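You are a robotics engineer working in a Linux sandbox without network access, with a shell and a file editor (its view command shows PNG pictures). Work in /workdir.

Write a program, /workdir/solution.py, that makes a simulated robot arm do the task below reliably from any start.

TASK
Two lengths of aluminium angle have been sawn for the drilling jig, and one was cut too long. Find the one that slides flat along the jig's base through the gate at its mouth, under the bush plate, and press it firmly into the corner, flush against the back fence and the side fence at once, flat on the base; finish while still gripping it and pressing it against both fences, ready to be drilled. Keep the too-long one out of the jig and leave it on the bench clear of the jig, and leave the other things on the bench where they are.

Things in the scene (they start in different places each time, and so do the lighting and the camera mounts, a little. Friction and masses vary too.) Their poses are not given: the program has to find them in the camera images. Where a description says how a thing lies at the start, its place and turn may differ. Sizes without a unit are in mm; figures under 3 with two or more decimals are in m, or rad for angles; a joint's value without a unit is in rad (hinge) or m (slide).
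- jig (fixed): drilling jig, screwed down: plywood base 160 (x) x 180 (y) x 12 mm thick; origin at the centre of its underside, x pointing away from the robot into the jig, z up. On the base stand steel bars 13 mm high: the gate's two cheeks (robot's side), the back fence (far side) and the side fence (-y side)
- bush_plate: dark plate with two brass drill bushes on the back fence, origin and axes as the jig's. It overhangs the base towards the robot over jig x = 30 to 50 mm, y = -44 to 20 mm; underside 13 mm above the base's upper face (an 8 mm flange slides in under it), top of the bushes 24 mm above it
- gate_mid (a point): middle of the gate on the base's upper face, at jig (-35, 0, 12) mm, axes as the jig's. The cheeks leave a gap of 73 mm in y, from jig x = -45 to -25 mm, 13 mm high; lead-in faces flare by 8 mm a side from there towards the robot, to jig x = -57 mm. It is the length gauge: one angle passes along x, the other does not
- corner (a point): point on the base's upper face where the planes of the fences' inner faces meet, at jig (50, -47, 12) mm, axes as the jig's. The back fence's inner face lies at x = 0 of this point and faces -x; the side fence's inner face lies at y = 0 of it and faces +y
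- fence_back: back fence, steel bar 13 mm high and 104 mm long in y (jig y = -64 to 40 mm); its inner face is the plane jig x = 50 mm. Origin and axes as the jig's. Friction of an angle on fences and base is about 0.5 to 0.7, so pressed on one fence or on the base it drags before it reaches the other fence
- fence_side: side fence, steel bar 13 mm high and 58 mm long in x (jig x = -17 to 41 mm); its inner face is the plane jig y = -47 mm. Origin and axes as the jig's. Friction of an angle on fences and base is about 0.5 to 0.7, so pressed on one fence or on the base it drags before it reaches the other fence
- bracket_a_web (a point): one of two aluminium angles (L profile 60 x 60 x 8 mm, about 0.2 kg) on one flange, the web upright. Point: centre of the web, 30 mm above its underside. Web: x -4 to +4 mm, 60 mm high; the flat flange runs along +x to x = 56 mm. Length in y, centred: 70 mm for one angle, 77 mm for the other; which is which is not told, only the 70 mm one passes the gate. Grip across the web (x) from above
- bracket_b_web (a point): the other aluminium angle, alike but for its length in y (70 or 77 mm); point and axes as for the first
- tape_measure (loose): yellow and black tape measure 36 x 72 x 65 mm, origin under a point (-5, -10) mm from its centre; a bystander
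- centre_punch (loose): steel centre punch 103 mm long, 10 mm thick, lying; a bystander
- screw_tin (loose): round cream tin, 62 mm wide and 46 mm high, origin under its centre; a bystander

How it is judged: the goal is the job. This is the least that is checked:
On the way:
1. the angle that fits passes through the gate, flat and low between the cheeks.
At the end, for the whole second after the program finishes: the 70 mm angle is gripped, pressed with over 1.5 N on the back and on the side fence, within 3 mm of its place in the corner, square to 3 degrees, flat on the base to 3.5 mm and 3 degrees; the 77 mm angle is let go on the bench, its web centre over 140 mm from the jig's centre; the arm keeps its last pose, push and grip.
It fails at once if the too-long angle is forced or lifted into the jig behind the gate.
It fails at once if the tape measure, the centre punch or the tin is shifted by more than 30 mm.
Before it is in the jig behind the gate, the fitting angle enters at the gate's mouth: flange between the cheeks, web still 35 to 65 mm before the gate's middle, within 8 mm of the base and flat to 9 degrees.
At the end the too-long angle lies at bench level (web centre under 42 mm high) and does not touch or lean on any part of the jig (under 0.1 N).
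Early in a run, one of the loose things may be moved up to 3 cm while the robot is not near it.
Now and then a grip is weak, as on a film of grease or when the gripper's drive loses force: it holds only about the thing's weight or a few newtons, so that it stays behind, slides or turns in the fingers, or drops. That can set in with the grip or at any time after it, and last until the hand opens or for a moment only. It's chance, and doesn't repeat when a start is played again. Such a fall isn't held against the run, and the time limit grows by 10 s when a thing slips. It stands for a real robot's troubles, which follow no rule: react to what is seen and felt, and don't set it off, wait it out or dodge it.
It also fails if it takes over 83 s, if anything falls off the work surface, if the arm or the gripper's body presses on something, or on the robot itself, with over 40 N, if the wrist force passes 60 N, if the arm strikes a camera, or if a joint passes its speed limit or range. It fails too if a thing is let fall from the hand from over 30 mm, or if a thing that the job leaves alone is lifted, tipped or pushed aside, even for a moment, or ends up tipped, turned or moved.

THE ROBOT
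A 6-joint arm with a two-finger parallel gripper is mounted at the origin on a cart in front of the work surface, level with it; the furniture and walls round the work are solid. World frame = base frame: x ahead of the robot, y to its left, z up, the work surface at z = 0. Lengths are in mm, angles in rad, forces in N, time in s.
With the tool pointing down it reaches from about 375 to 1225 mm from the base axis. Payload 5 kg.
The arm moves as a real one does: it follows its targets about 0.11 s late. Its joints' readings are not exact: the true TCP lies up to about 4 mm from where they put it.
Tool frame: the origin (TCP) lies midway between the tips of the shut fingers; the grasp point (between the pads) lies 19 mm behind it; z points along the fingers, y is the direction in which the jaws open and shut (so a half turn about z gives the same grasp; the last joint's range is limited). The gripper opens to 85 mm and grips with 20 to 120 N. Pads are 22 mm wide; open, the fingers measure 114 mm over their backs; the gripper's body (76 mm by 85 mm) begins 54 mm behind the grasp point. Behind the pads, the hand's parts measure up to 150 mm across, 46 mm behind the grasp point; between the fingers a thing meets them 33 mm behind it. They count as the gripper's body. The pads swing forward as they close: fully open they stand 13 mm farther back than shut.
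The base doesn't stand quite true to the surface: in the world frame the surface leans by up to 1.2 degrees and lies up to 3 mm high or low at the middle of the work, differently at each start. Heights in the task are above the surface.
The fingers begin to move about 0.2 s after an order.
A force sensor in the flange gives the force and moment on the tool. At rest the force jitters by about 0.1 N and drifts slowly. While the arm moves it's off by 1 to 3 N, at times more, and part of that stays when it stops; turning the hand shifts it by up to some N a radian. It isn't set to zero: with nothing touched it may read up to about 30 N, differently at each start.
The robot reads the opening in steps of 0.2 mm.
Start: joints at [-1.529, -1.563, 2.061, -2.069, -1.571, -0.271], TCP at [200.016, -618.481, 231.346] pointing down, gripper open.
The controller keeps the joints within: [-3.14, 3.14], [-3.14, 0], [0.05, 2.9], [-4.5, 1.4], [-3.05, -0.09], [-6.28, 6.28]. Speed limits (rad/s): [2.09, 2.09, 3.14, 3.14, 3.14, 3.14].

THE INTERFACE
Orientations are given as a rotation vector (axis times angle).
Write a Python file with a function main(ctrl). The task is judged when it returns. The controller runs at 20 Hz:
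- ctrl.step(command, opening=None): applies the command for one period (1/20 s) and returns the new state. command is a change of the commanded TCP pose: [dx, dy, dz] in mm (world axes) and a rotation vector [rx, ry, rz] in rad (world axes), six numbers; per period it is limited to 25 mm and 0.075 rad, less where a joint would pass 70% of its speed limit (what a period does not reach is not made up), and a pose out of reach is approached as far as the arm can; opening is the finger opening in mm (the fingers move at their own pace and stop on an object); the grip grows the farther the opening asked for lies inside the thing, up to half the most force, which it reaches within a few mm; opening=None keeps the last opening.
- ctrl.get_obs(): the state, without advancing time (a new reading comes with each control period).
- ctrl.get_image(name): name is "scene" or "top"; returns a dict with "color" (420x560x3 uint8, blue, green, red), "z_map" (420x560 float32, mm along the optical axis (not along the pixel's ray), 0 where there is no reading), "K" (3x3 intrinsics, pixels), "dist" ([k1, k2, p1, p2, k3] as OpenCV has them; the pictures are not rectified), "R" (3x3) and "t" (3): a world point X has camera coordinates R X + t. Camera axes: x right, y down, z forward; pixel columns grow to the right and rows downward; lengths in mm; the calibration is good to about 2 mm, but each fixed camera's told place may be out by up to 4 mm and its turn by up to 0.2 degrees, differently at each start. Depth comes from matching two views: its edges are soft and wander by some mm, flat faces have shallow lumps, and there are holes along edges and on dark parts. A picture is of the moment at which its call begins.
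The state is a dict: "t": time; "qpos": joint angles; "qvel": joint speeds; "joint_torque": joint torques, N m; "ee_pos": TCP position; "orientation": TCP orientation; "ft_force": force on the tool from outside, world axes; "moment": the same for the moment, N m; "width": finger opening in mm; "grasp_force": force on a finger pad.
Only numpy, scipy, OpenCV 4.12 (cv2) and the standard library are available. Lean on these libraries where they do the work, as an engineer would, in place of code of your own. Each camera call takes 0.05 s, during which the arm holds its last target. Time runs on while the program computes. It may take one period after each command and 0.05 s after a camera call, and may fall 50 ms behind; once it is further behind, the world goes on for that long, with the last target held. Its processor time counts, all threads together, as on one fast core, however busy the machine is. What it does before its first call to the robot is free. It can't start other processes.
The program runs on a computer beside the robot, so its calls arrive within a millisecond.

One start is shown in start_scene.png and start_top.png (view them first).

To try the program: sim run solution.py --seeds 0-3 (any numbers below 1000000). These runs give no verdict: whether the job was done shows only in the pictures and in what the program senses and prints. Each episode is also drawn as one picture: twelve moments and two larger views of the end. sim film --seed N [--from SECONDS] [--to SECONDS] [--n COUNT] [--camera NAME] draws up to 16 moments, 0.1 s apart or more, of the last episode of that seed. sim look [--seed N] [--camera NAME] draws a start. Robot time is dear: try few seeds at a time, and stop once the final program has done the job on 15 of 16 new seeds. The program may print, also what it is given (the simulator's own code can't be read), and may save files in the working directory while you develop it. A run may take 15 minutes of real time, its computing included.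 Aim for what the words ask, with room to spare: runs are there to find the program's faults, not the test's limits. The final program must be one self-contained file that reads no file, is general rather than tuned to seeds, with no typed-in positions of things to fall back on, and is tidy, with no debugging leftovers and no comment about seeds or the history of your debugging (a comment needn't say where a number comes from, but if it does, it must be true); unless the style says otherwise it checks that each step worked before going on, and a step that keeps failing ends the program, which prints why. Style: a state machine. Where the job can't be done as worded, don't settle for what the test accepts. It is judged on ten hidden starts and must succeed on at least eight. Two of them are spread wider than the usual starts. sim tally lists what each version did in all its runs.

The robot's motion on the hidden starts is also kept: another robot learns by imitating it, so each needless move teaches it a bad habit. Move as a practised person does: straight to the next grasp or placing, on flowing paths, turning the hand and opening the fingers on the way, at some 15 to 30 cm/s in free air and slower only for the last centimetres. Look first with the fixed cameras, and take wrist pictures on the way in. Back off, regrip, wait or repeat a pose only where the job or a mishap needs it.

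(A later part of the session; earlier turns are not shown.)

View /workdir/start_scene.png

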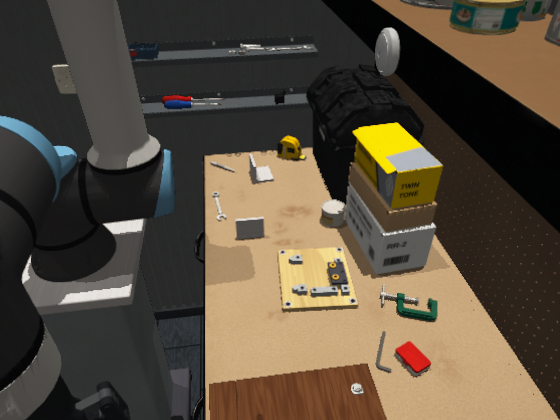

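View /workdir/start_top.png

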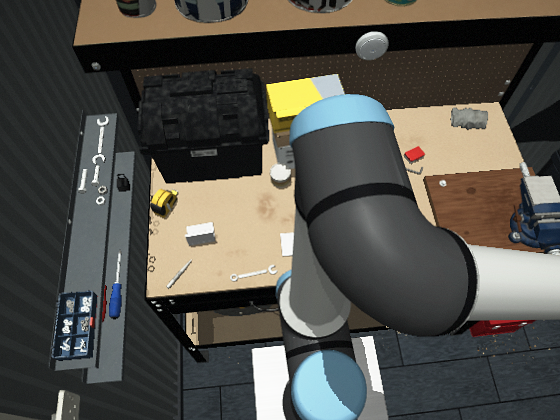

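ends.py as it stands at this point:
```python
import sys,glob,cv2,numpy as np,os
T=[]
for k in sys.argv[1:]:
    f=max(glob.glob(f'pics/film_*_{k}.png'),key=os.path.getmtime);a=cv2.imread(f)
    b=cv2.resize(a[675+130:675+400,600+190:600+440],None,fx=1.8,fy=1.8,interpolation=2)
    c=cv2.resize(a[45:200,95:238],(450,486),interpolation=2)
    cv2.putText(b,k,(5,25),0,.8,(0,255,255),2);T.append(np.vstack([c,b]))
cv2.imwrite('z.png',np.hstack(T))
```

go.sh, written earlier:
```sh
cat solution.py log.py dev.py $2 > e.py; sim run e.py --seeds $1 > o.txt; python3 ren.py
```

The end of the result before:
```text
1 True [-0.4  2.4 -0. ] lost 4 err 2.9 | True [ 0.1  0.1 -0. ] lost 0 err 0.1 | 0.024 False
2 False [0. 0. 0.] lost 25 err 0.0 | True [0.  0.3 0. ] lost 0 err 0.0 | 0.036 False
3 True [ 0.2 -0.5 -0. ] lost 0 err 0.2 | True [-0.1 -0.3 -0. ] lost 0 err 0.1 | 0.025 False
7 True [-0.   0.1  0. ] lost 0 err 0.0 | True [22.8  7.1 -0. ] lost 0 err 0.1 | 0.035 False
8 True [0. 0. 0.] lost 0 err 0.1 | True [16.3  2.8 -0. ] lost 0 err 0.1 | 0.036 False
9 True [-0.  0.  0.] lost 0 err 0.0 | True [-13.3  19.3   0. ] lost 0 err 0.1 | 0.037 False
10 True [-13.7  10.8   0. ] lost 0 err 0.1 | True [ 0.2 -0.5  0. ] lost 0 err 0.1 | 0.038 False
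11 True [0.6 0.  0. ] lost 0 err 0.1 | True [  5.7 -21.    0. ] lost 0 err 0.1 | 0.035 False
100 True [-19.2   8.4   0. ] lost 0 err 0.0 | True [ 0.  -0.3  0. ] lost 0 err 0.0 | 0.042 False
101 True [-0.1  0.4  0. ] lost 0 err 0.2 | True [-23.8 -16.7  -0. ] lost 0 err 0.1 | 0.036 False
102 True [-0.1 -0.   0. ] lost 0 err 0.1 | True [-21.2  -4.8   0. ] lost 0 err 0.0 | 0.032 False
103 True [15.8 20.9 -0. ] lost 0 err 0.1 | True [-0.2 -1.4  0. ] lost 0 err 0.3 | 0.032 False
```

```bash
cd /workdir; sim run solution.py --seeds 300-303 | grep -v drawn; python3 ends.py 300 301 302 303
```

View /workdir/z.png

```text
seed 300: ran (15.24 s, 0.34 s of it while the program computed)
  peaks (forces smoothed over 0.04 s; joint_speed as a share of its limit): {'wrist_N': 18.74, 'joint_speed': 0.53}
  printed:
    The angle is pressed with 13 N on the back fence and 13 N on the side fence.
seed 301: ran (16.42 s, 0.37 s of it while the program computed)
  peaks (forces smoothed over 0.04 s; joint_speed as a share of its limit): {'wrist_N': 20.68, 'joint_speed': 0.48}
  printed:
    The angle is pressed with 14 N on the back fence and 13 N on the side fence.
seed 302: ran (16.14 s, 0.34 s of it while the program computed)
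  peaks (forces smoothed over 0.04 s; joint_speed as a share of its limit): {'wrist_N': 19.47, 'joint_speed': 0.34}
  printed:
    The angle is pressed with 13 N on the back fence and 13 N on the side fence.
seed 303: ran (14.97 s, 0.27 s of it while the program computed)
  peaks (forces smoothed over 0.04 s; joint_speed as a share of its limit): {'wrist_N': 20.81, 'joint_speed': 0.29}
  printed:
    8.8 s: the angle sits badly in the fingers; next REGRIP
    The angle is pressed with 13 N on the back fence and 13 N on the side fence.
4 run
```

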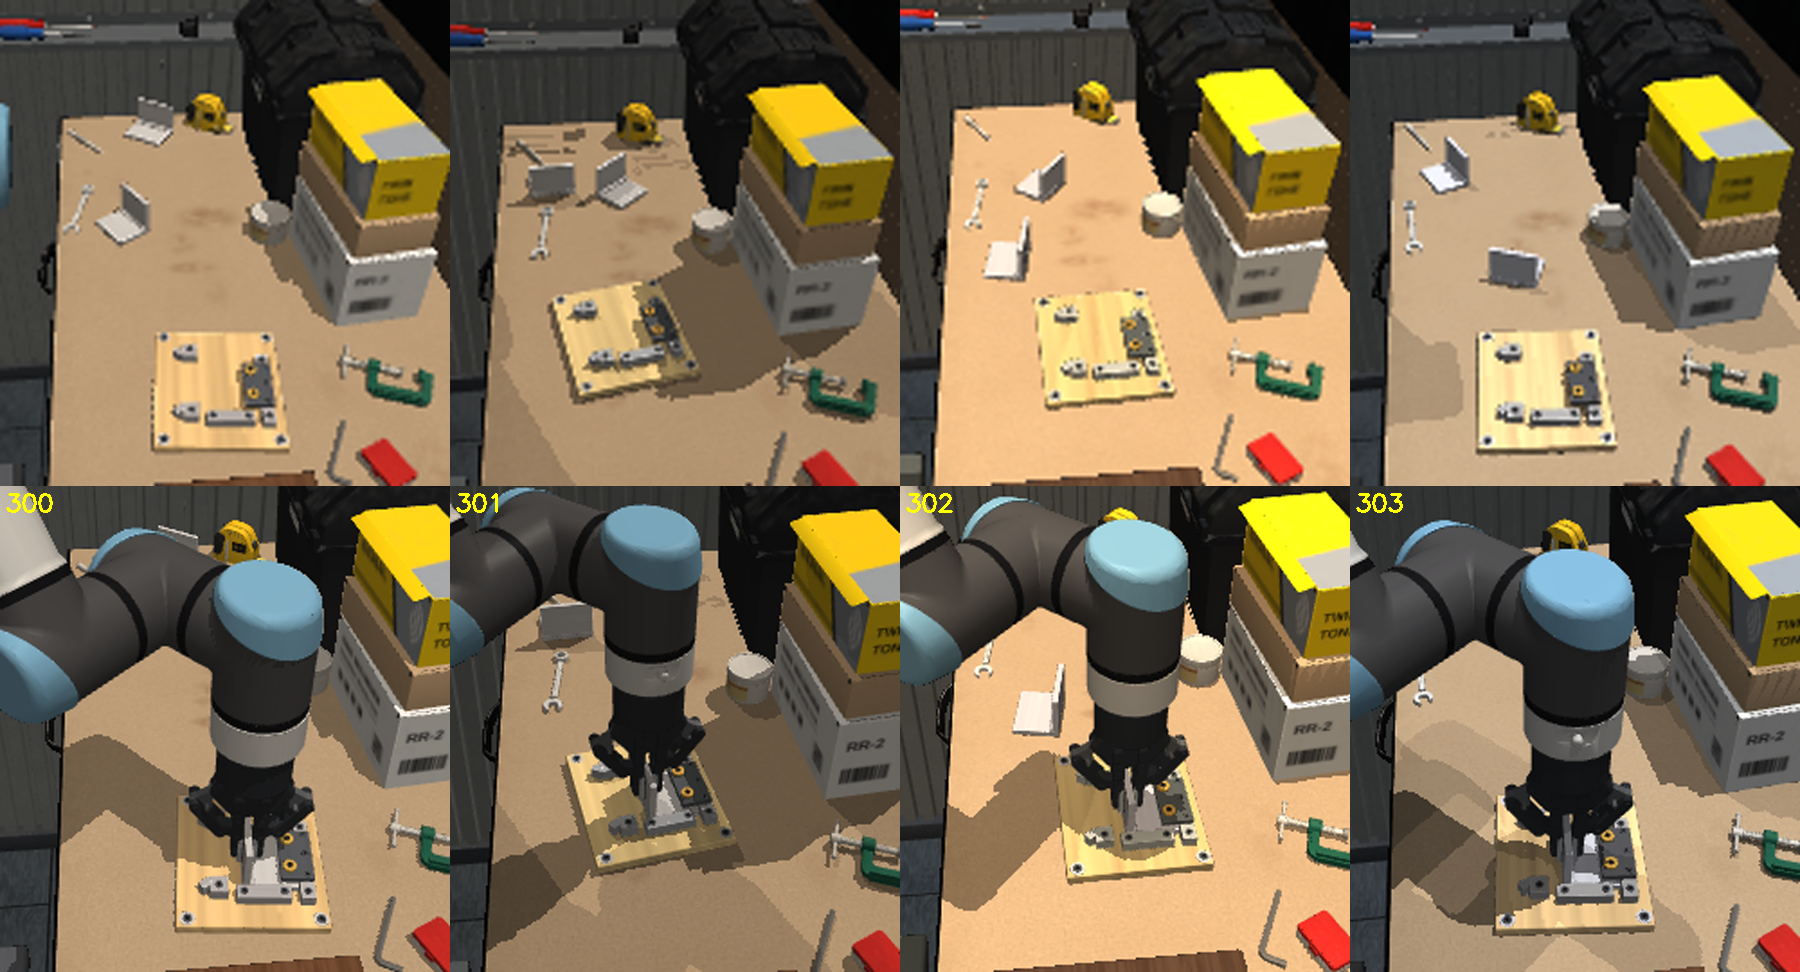

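```bash
cd /workdir; sim run solution.py --seeds 304-307 | grep -v drawn; python3 ends.py 304 305 306 307; cp z.png z1.png; sim run solution.py --seeds 308-311 | grep -v drawn; python3 ends.py 308 309 310 311
```

View /workdir/z1.png

View /workdir/z.png

```text
seed 304: ran (17.24 s, 0.34 s of it while the program computed)
  peaks (forces smoothed over 0.04 s; joint_speed as a share of its limit): {'wrist_N': 20.41, 'joint_speed': 0.34}
  printed:
    12.9 s: the angle slips in the fingers; next REGRIP
    The angle is pressed with 13 N on the back fence and 13 N on the side fence.
seed 305: ran (17.52 s, 0.22 s of it while the program computed)
  peaks (forces smoothed over 0.04 s; joint_speed as a share of its limit): {'wrist_N': 18.65, 'joint_speed': 0.33}
  printed:
    13.2 s: the angle slips in the fingers; next REGRIP
    The angle is pressed with 13 N on the back fence and 13 N on the side fence.
seed 306: ran (19.05 s, 0.25 s of it while the program computed)
  peaks (forces smoothed over 0.04 s; joint_speed as a share of its limit): {'wrist_N': 20.73, 'joint_speed': 0.59}
  printed:
    14.3 s: the angle slips in the fingers; next REGRIP
    The angle is pressed with 14 N on the back fence and 13 N on the side fence.
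seed 307: ran (15.07 s, 0.42 s of it while the program computed)
  peaks (forces smoothed over 0.04 s; joint_speed as a share of its limit): {'wrist_N': 18.7, 'joint_speed': 0.52}
  printed:
    The angle is pressed with 13 N on the back fence and 13 N on the side fence.
4 run
seed 308: ran (17.02 s, 0.42 s of it while the program computed)
  peaks (forces smoothed over 0.04 s; joint_speed as a share of its limit): {'wrist_N': 18.93, 'joint_speed': 0.35}
  printed:
    The angle is pressed with 13 N on the back fence and 13 N on the side fence.
seed 309: ran (16.08 s, 0.38 s of it while the program computed)
  peaks (forces smoothed over 0.04 s; joint_speed as a share of its limit): {'wrist_N': 19.72, 'joint_speed': 0.33}
  printed:
    The angle is pressed with 13 N on the back fence and 13 N on the side fence.
seed 310: ran (16.86 s, 0.31 s of it while the program computed)
  peaks (forces smoothed over 0.04 s; joint_speed as a share of its limit): {'wrist_N': 18.89, 'joint_speed': 0.34}
  printed:
    The angle is pressed with 13 N on the back fence and 13 N on the side fence.
seed 311: ran (15.32 s, 0.42 s of it while the program computed)
  peaks (forces smoothed over 0.04 s; joint_speed as a share of its limit): {'wrist_N': 19.79, 'joint_speed': 0.34}
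  printed:
    The angle is pressed with 13 N on the back fence and 13 N on the side fence.
4 run
```

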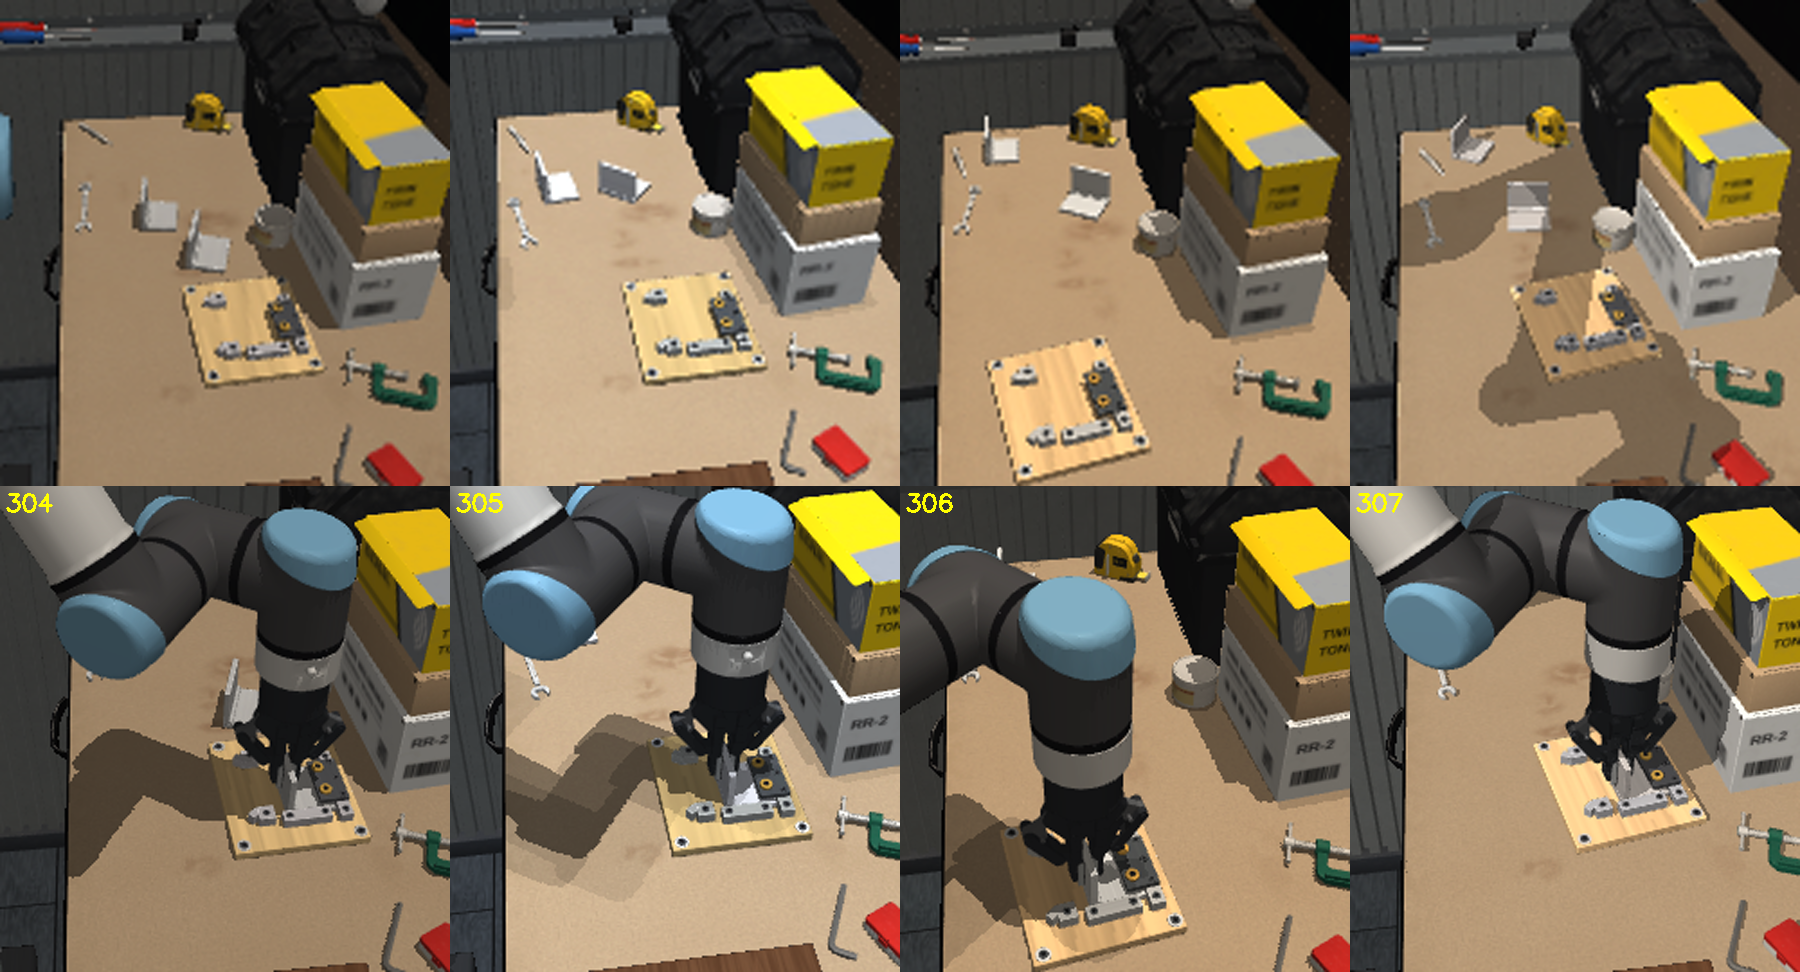

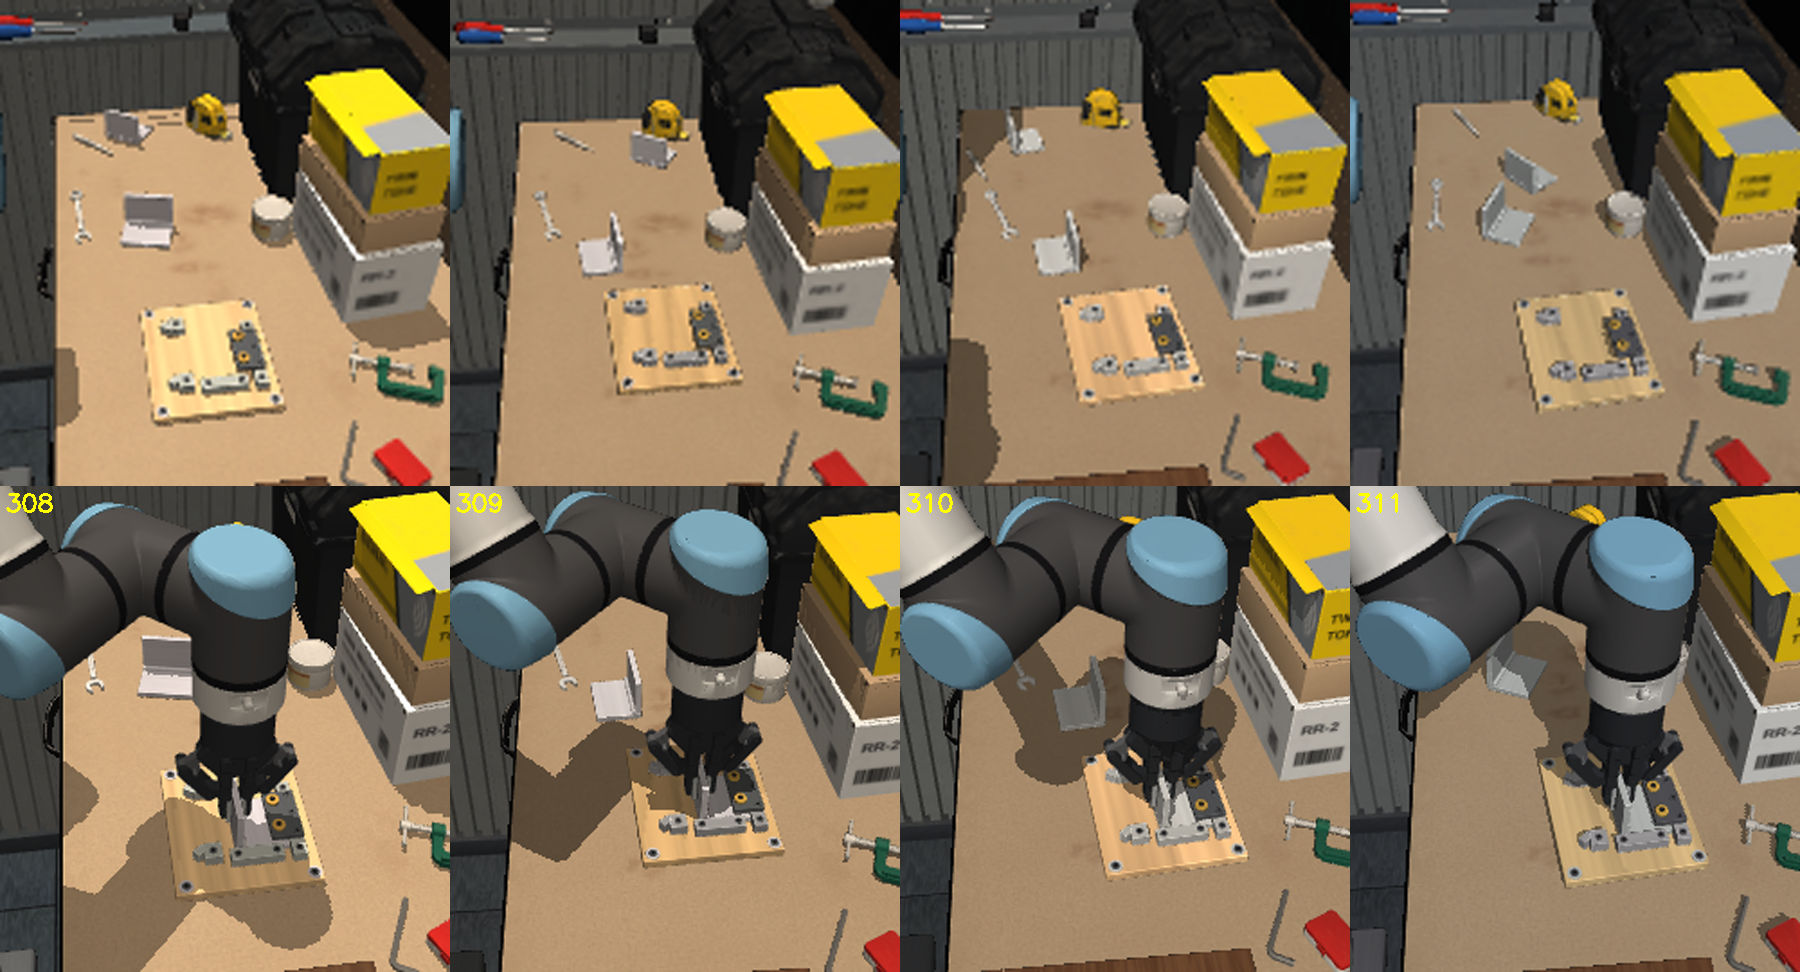

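```bash
cd /workdir; sim run solution.py --seeds 312-315 | grep -v drawn; python3 ends.py 312 313 314 315; sh go.sh 303-306 | grep -v 'fit reach\|fit carry\|drawn'; python3 - <<'E'
import pickle,numpy as np
for k in range(303,307):
    L,I,X=pickle.load(open(f'd/r{k}.pkl','rb'));R=X['bench'][0]@X['jig'][0]
    P=[l[0] for l in L if l[3]=='press'];F=np.array([o['ft_force'] for o in P])@R;F-=F[3];p=np.array([o['ee_pos'] for o in P])@R
    i=np.argmax(F[:,1]>4.2);j=np.argmax(-F[:,0]>7)
    print(k,'travel after touch y %.2f x %.2f'%(p[i,1]-p[-1,1],p[-1,0]-p[j,0]),'min grasp',min(o['grasp_force'] for o in P),'last F',F[-4:].round(1).tolist())
E
```

View /workdir/z.png

```text
seed 312: ran (15.3 s, 0.25 s of it while the program computed)
  peaks (forces smoothed over 0.04 s; joint_speed as a share of its limit): {'wrist_N': 23.73, 'joint_speed': 0.34}
  printed:
    The angle is pressed with 15 N on the back fence and 14 N on the side fence.
seed 313: ran (14.13 s, 0.33 s of it while the program computed)
  peaks (forces smoothed over 0.04 s; joint_speed as a share of its limit): {'wrist_N': 20.07, 'joint_speed': 0.34}
  printed:
    The angle is pressed with 13 N on the back fence and 14 N on the side fence.
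seed 314: ran (16.34 s, 0.34 s of it while the program computed)
  peaks (forces smoothed over 0.04 s; joint_speed as a share of its limit): {'wrist_N': 18.8, 'joint_speed': 0.58}
  printed:
    The angle is pressed with 13 N on the back fence and 13 N on the side fence.
seed 315: ran (17.05 s, 0.3 s of it while the program computed)
  peaks (forces smoothed over 0.04 s; joint_speed as a share of its limit): {'wrist_N': 20.21, 'joint_speed': 0.38}
  printed:
    11.3 s: the angle sits badly in the fingers; next REGRIP
    The angle is pressed with 13 N on the back fence and 13 N on the side fence.
4 run
seed 303: ran (13.99 s, 0.29 s of it while the program computed)
  peaks (forces smoothed over 0.04 s; joint_speed as a share of its limit): {'wrist_N': 20.99, 'joint_speed': 0.29}
  printed:
      fit lower 6.9 d [ 0. -2.  0.] jig [-120.6   -2.2   12. ] yaw 0.2 roll -1.4 sup 1.00
      fit inspect 12.6 d [-0.1  0.4  0. ] jig [ -6.1 -11.6  12. ] yaw -0.0 roll 0.0 sup 1.00
    The angle is pressed with 13 N on the back fence and 13 N on the side fence.
    look@0.0 choose@0.4 reach@0.4 grip@3.7 carry@4.2 lower@6.1 slide@6.9 press@9.6 inspect@12.6 L [68.7, 77.2] off [  0.8   3.8 -18.3] end [ -4.  -14.9]
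seed 304: ran (14.8 s, 0.35 s of it while the program computed)
  peaks (forces smoothed over 0.04 s; joint_speed as a share of its limit): {'wrist_N': 18.14, 'joint_speed': 0.34}
  printed:
      fit lower 8.0 d [ 0. -1.  0.] jig [-120.9   -1.1   12. ] yaw 0.4 roll -0.9 sup 1.00
      fit inspect 13.4 d [0. 0. 0.] jig [ -6. -12.  12.] yaw 0.0 roll 0.0 sup 0.00
    The angle is pressed with 13 N on the back fence and 13 N on the side fence.
    look@0.0 choose@0.5 reach@0.5 grip@4.3 carry@4.8 lower@7.1 slide@8.0 press@10.7 inspect@13.4 L [69.5, 76.2] off [  0.2  -2.5 -18.2] end [ -3.9 -14.3]
seed 305: ran (15.47 s, 0.33 s of it while the program computed)
  peaks (forces smoothed over 0.04 s; joint_speed as a share of its limit): {'wrist_N': 18.74, 'joint_speed': 0.33}
  printed:
      fit lower 8.5 d [-0.2  0.9  0. ] jig [-121.     0.8   12. ] yaw 0.6 roll -1.0 sup 1.00
      fit inspect 14.1 d [0.3 0.3 0. ] jig [ -5.7 -11.7  12. ] yaw -0.0 roll 0.0 sup 1.00
    The angle is pressed with 13 N on the back fence and 13 N on the side fence.
    look@0.0 choose@0.4 reach@0.4 grip@4.4 carry@4.9 lower@7.4 slide@8.5 press@11.2 inspect@14.1 L [68.8, 76.2] off [ -2.7  -1.1 -19.2] end [ -3.8 -15. ]
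seed 306: ran (16.04 s, 0.29 s of it while the program computed)
  peaks (forces smoothed over 0.04 s; joint_speed as a share of its limit): {'wrist_N': 19.2, 'joint_speed': 0.59}
  printed:
      fit lower 8.8 d [ 0.2 -0.5  0. ] jig [-120.7   -0.9   12. ] yaw 0.4 roll -1.4 sup 1.00
      fit inspect 14.7 d [0.2 0.2 0. ] jig [ -5.8 -11.8  12. ] yaw 0.0 roll -0.0 sup 1.00
    The angle is pressed with 14 N on the back fence and 13 N on the side fence.
    look@0.0 choose@0.4 reach@0.4 grip@4.6 carry@5.1 lower@7.9 slide@8.8 press@11.5 inspect@14.6 L [69.1, 76.6] off [ -0.    3.7 -18.3] end [ -3.9 -15.4]
4 run

303 travel after touch y 0.34 x 0.20 min grasp 58.94656240940094 last F [[-13.0, 13.0, 3.1], [-13.1, 12.9, 2.6], [-12.8, 12.9, 2.1], [-12.7, 12.5, 1.3]]
304 travel after touch y 0.30 x 0.27 min grasp 58.64623188972473 last F [[-12.1, 11.9, 3.9], [-12.1, 11.9, 3.1], [-12.0, 11.8, 3.0], [-11.8, 12.1, 3.0]]
305 travel after touch y 0.35 x 0.22 min grasp 58.68324100971222 last F [[-12.6, 11.5, 3.5], [-12.4, 11.6, 2.9], [-12.5, 11.6, 2.5], [-12.8, 12.0, 2.6]]
306 travel after touch y 0.29 x 0.15 min grasp 58.41671705245972 last F [[-13.6, 12.1, 3.5], [-13.3, 11.8, 2.7], [-13.1, 11.8, 2.1], [-13.3, 11.9, 2.1]]
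```

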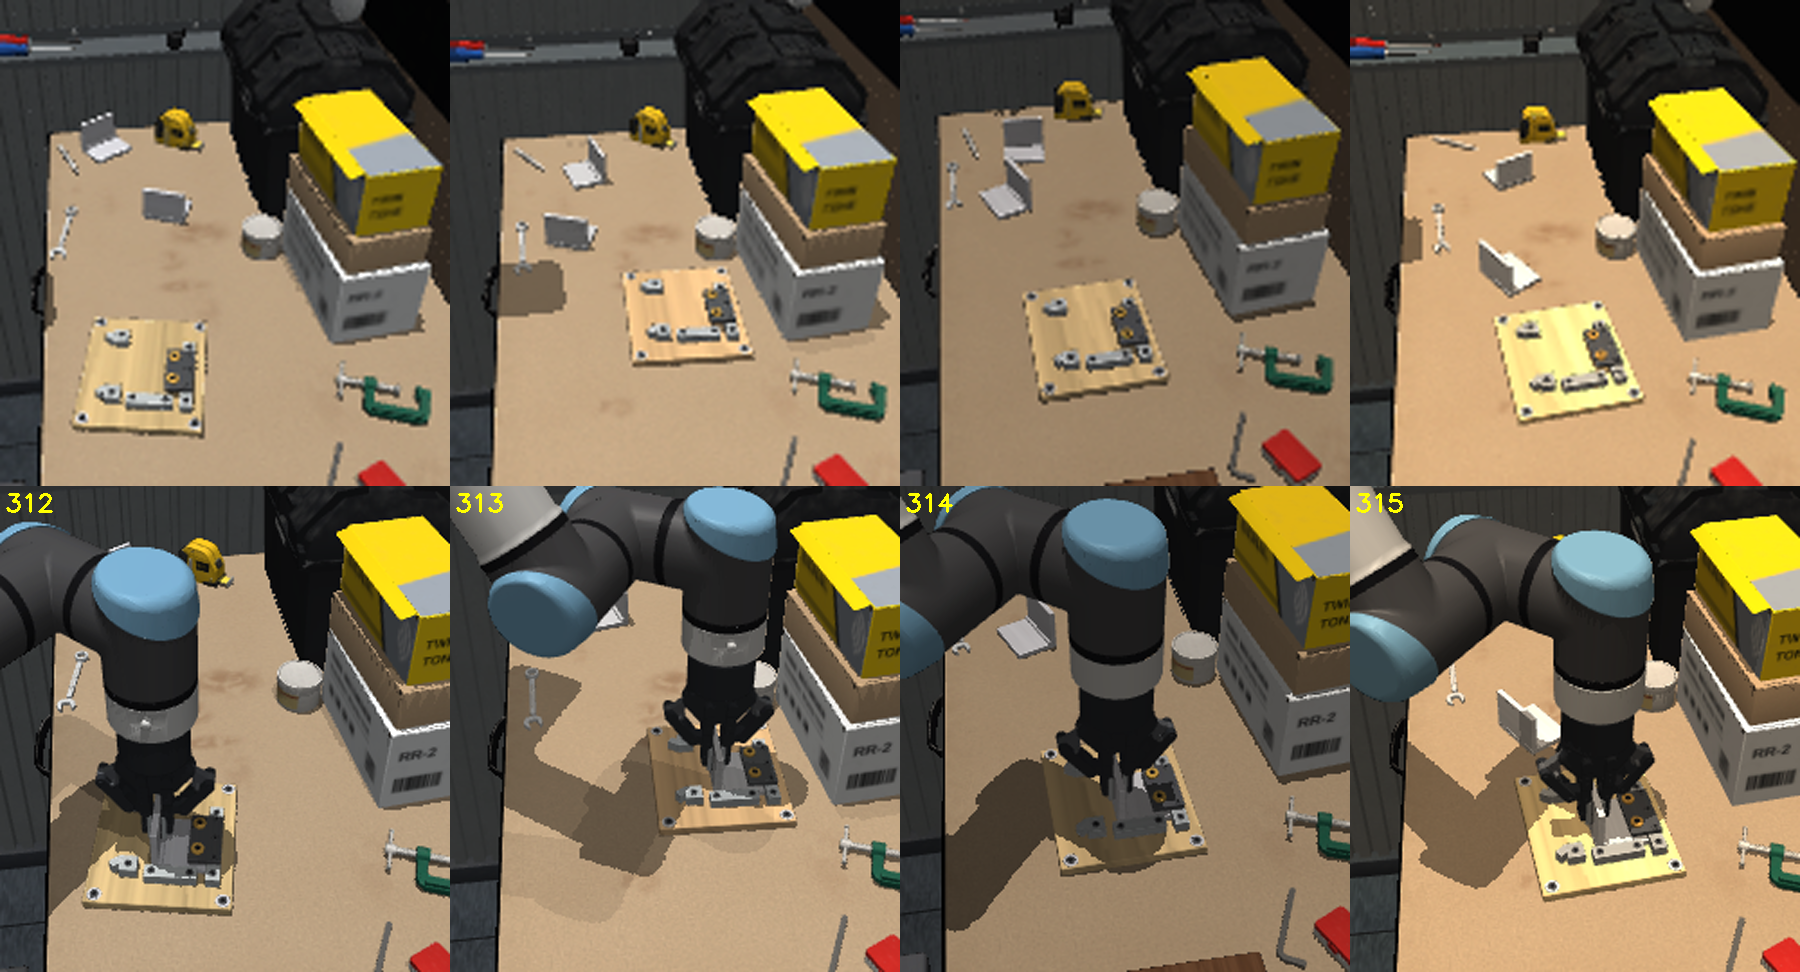

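```bash
cd /workdir && sim tally 2>&1 | tail -n 80
```

```bash
cd /workdir && python3 -m py_compile solution.py && wc -l solution.py && ls -l --time-style=full-iso solution.py && grep -n -i -E "seed|open\(|np\.load|imwrite|np\.save|debug|TODO" solution.py; grep -n "^import\|^from" solution.py; sed -n 1,60p solution.py
```

```text
versions 1-3: 17 runs
version 4, e.py: 2 runs, on seeds 1-2; peak wrist force 38 N, highest fall 0 mm, largest shift of a thing to be left alone 0 mm
version 5, e.py: 4 runs, on seeds 8-11; peak wrist force 24 N, highest fall 15 mm, largest shift of a thing to be left alone 0 mm
version 6, e.py: 1 runs, on seeds 7; peak wrist force 45 N, highest fall 0 mm, largest shift of a thing to be left alone 0 mm
version 7, e.py: 1 runs, on seeds 3; peak wrist force 41 N, highest fall 0 mm, largest shift of a thing to be left alone 0 mm
version 8, e.py: 1 runs, on seeds 7; peak wrist force 22 N, highest fall 0 mm, largest shift of a thing to be left alone 0 mm
version 9, e.py: 1 runs, on seeds 3; peak wrist force 38 N, highest fall 3 mm, largest shift of a thing to be left alone 0 mm
version 10, e.py: 1 runs, on seeds 3; peak wrist force 38 N, highest fall 0 mm, largest shift of a thing to be left alone 0 mm
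version 11, e.py: 4 runs, on seeds 100-103; peak wrist force 25 N, highest fall 0 mm, largest shift of a thing to be left alone 0 mm
version 12, e.py: 1 runs, on seeds 103; peak wrist force 24 N, highest fall 0 mm, largest shift of a thing to be left alone 0 mm
version 13, solution.py: 4 runs, on seeds 200-203; peak wrist force 20 N, highest fall 0 mm, largest shift of a thing to be left alone 0 mm
version 14, solution.py as it stands: 16 runs, on seeds 300-315; peak wrist force 24 N, highest fall 0 mm, largest shift of a thing to be left alone 0 mm
version 15, e.py: 4 runs, on seeds 303-306; peak wrist force 21 N, highest fall 0 mm, largest shift of a thing to be left alone 0 mm
```

```text
1133 solution.py
-rw-r--r-- 1 agent agent 52091 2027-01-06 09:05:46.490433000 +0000 solution.py
7:from collections import Counter, deque
8:from dataclasses import dataclass
9:from enum import Enum, auto
11:import cv2
12:import numpy as np
13:from scipy import ndimage
14:from scipy.optimize import least_squares
15:from scipy.spatial.transform import Rotation
"""Pick the aluminium angle that fits, slide it through the jig's gate and press it into the corner.

The angles and the jig are found by fitting their known shapes to the fixed cameras' pictures,
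which also tells the short angle from the long one. The last millimetres are done by feel.
Lengths are in mm, angles in rad, forces in N; places are in a frame lying in the bench top.
"""
from collections import Counter, deque
from dataclasses import dataclass
from enum import Enum, auto

import cv2
import numpy as np
from scipy import ndimage
from scipy.optimize import least_squares
from scipy.spatial.transform import Rotation

# An angle's origin lies under the centre of its web; its flange runs along +x.
SHORT, LONG = 70.0, 77.0
EITHER = (SHORT + LONG) / 2
HALF_WEB, LEG, THICK, TIP = 4.0, 60.0, 8.0, 56.0
FOOT_CENTRE = np.array([(TIP - HALF_WEB) / 2, 0, 0])

BASE_HALF, BASE_TOP = (80, 90), 12.0
# Dark screw heads and bush bores in the jig's frame, measured from pictures.
JIG_MARKS = np.array([
    (-68.1, 79.3, 13), (69.9, 79.3, 13), (-68.1, -80.7, 13), (69.9, -80.7, 13),
    (-35, 47.6, 25), (-35, -47.6, 25), (-9, -55.2, 25), (33, -55.4, 25),
    (58.1, 31.3, 25), (58.2, -55.4, 25), (40, 6.5, 36), (40, -30, 36)])
# Cheeks, fences and bush plate, each by its lowest and highest corner.
JIG_BARS = [((-57, 36.5, 12), (-25, 58, 25)), ((-57, -58, 12), (-25, -36.5, 25)),
            ((-17, -63, 12), (41, -47, 25)), ((50, -64, 12), (66, 40, 25)),
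            ((30, -44, 25), (66, 20, 36))]
# Jig x of the web's centre at the stations of the way in.
AT_MOUTH, AT_LEAD_IN, IN_GATE, ON_BASE, PAST_GATE = -121.0, -109.0, -99.0, -72.0, -19.5
GATE_PLAY = 1.5
SEAT = np.array([50 - TIP, -47 + SHORT / 2])

DT = 0.05
SPEED, ACCEL, TURN_RATE = 280.0, 700.0, 1.25
TOUCH_SPEED, GATE_SPEED, SLIDE_SPEED = 8.0, 13.0, 65.0
MIN_RADIUS = 410.0          # paths keep this far from the arm's base axis
GRIP_HEIGHT = 19.0          # TCP above the angle's underside
LOOK_HEIGHT = 130.0         # TCP height at which the hand hides nothing beneath it
ARCHES = [(48, 70), (48, 30), (65, 70), (88, 70), (88, 35), (100, 15)]      # carrying height, run of the rise
OPENING = 40.0              # of the fingers as they come down astride a web
FIRM_GRIP = 45.0            # pad force below which the grip counts as weak
GIVE = 0.25                 # mm/s of yielding per newton
BASE_FORCE, GUIDE_FORCE, PRESS_FORCE = 2.0, 4.5, 15.0
WOOD_BLUE = 0.68            # blue over red of the bench top, once the light's cast is taken out
MIN_SUPPORT = 0.5           # share of an outline that must lie on edges in the picture


# ---------------------------------------------------------------- geometry

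BOX_CORNERS = np.array(list(np.ndindex(2, 2, 2)))


class Frame:
    """A rigid pose: rotation R and origin p."""
```

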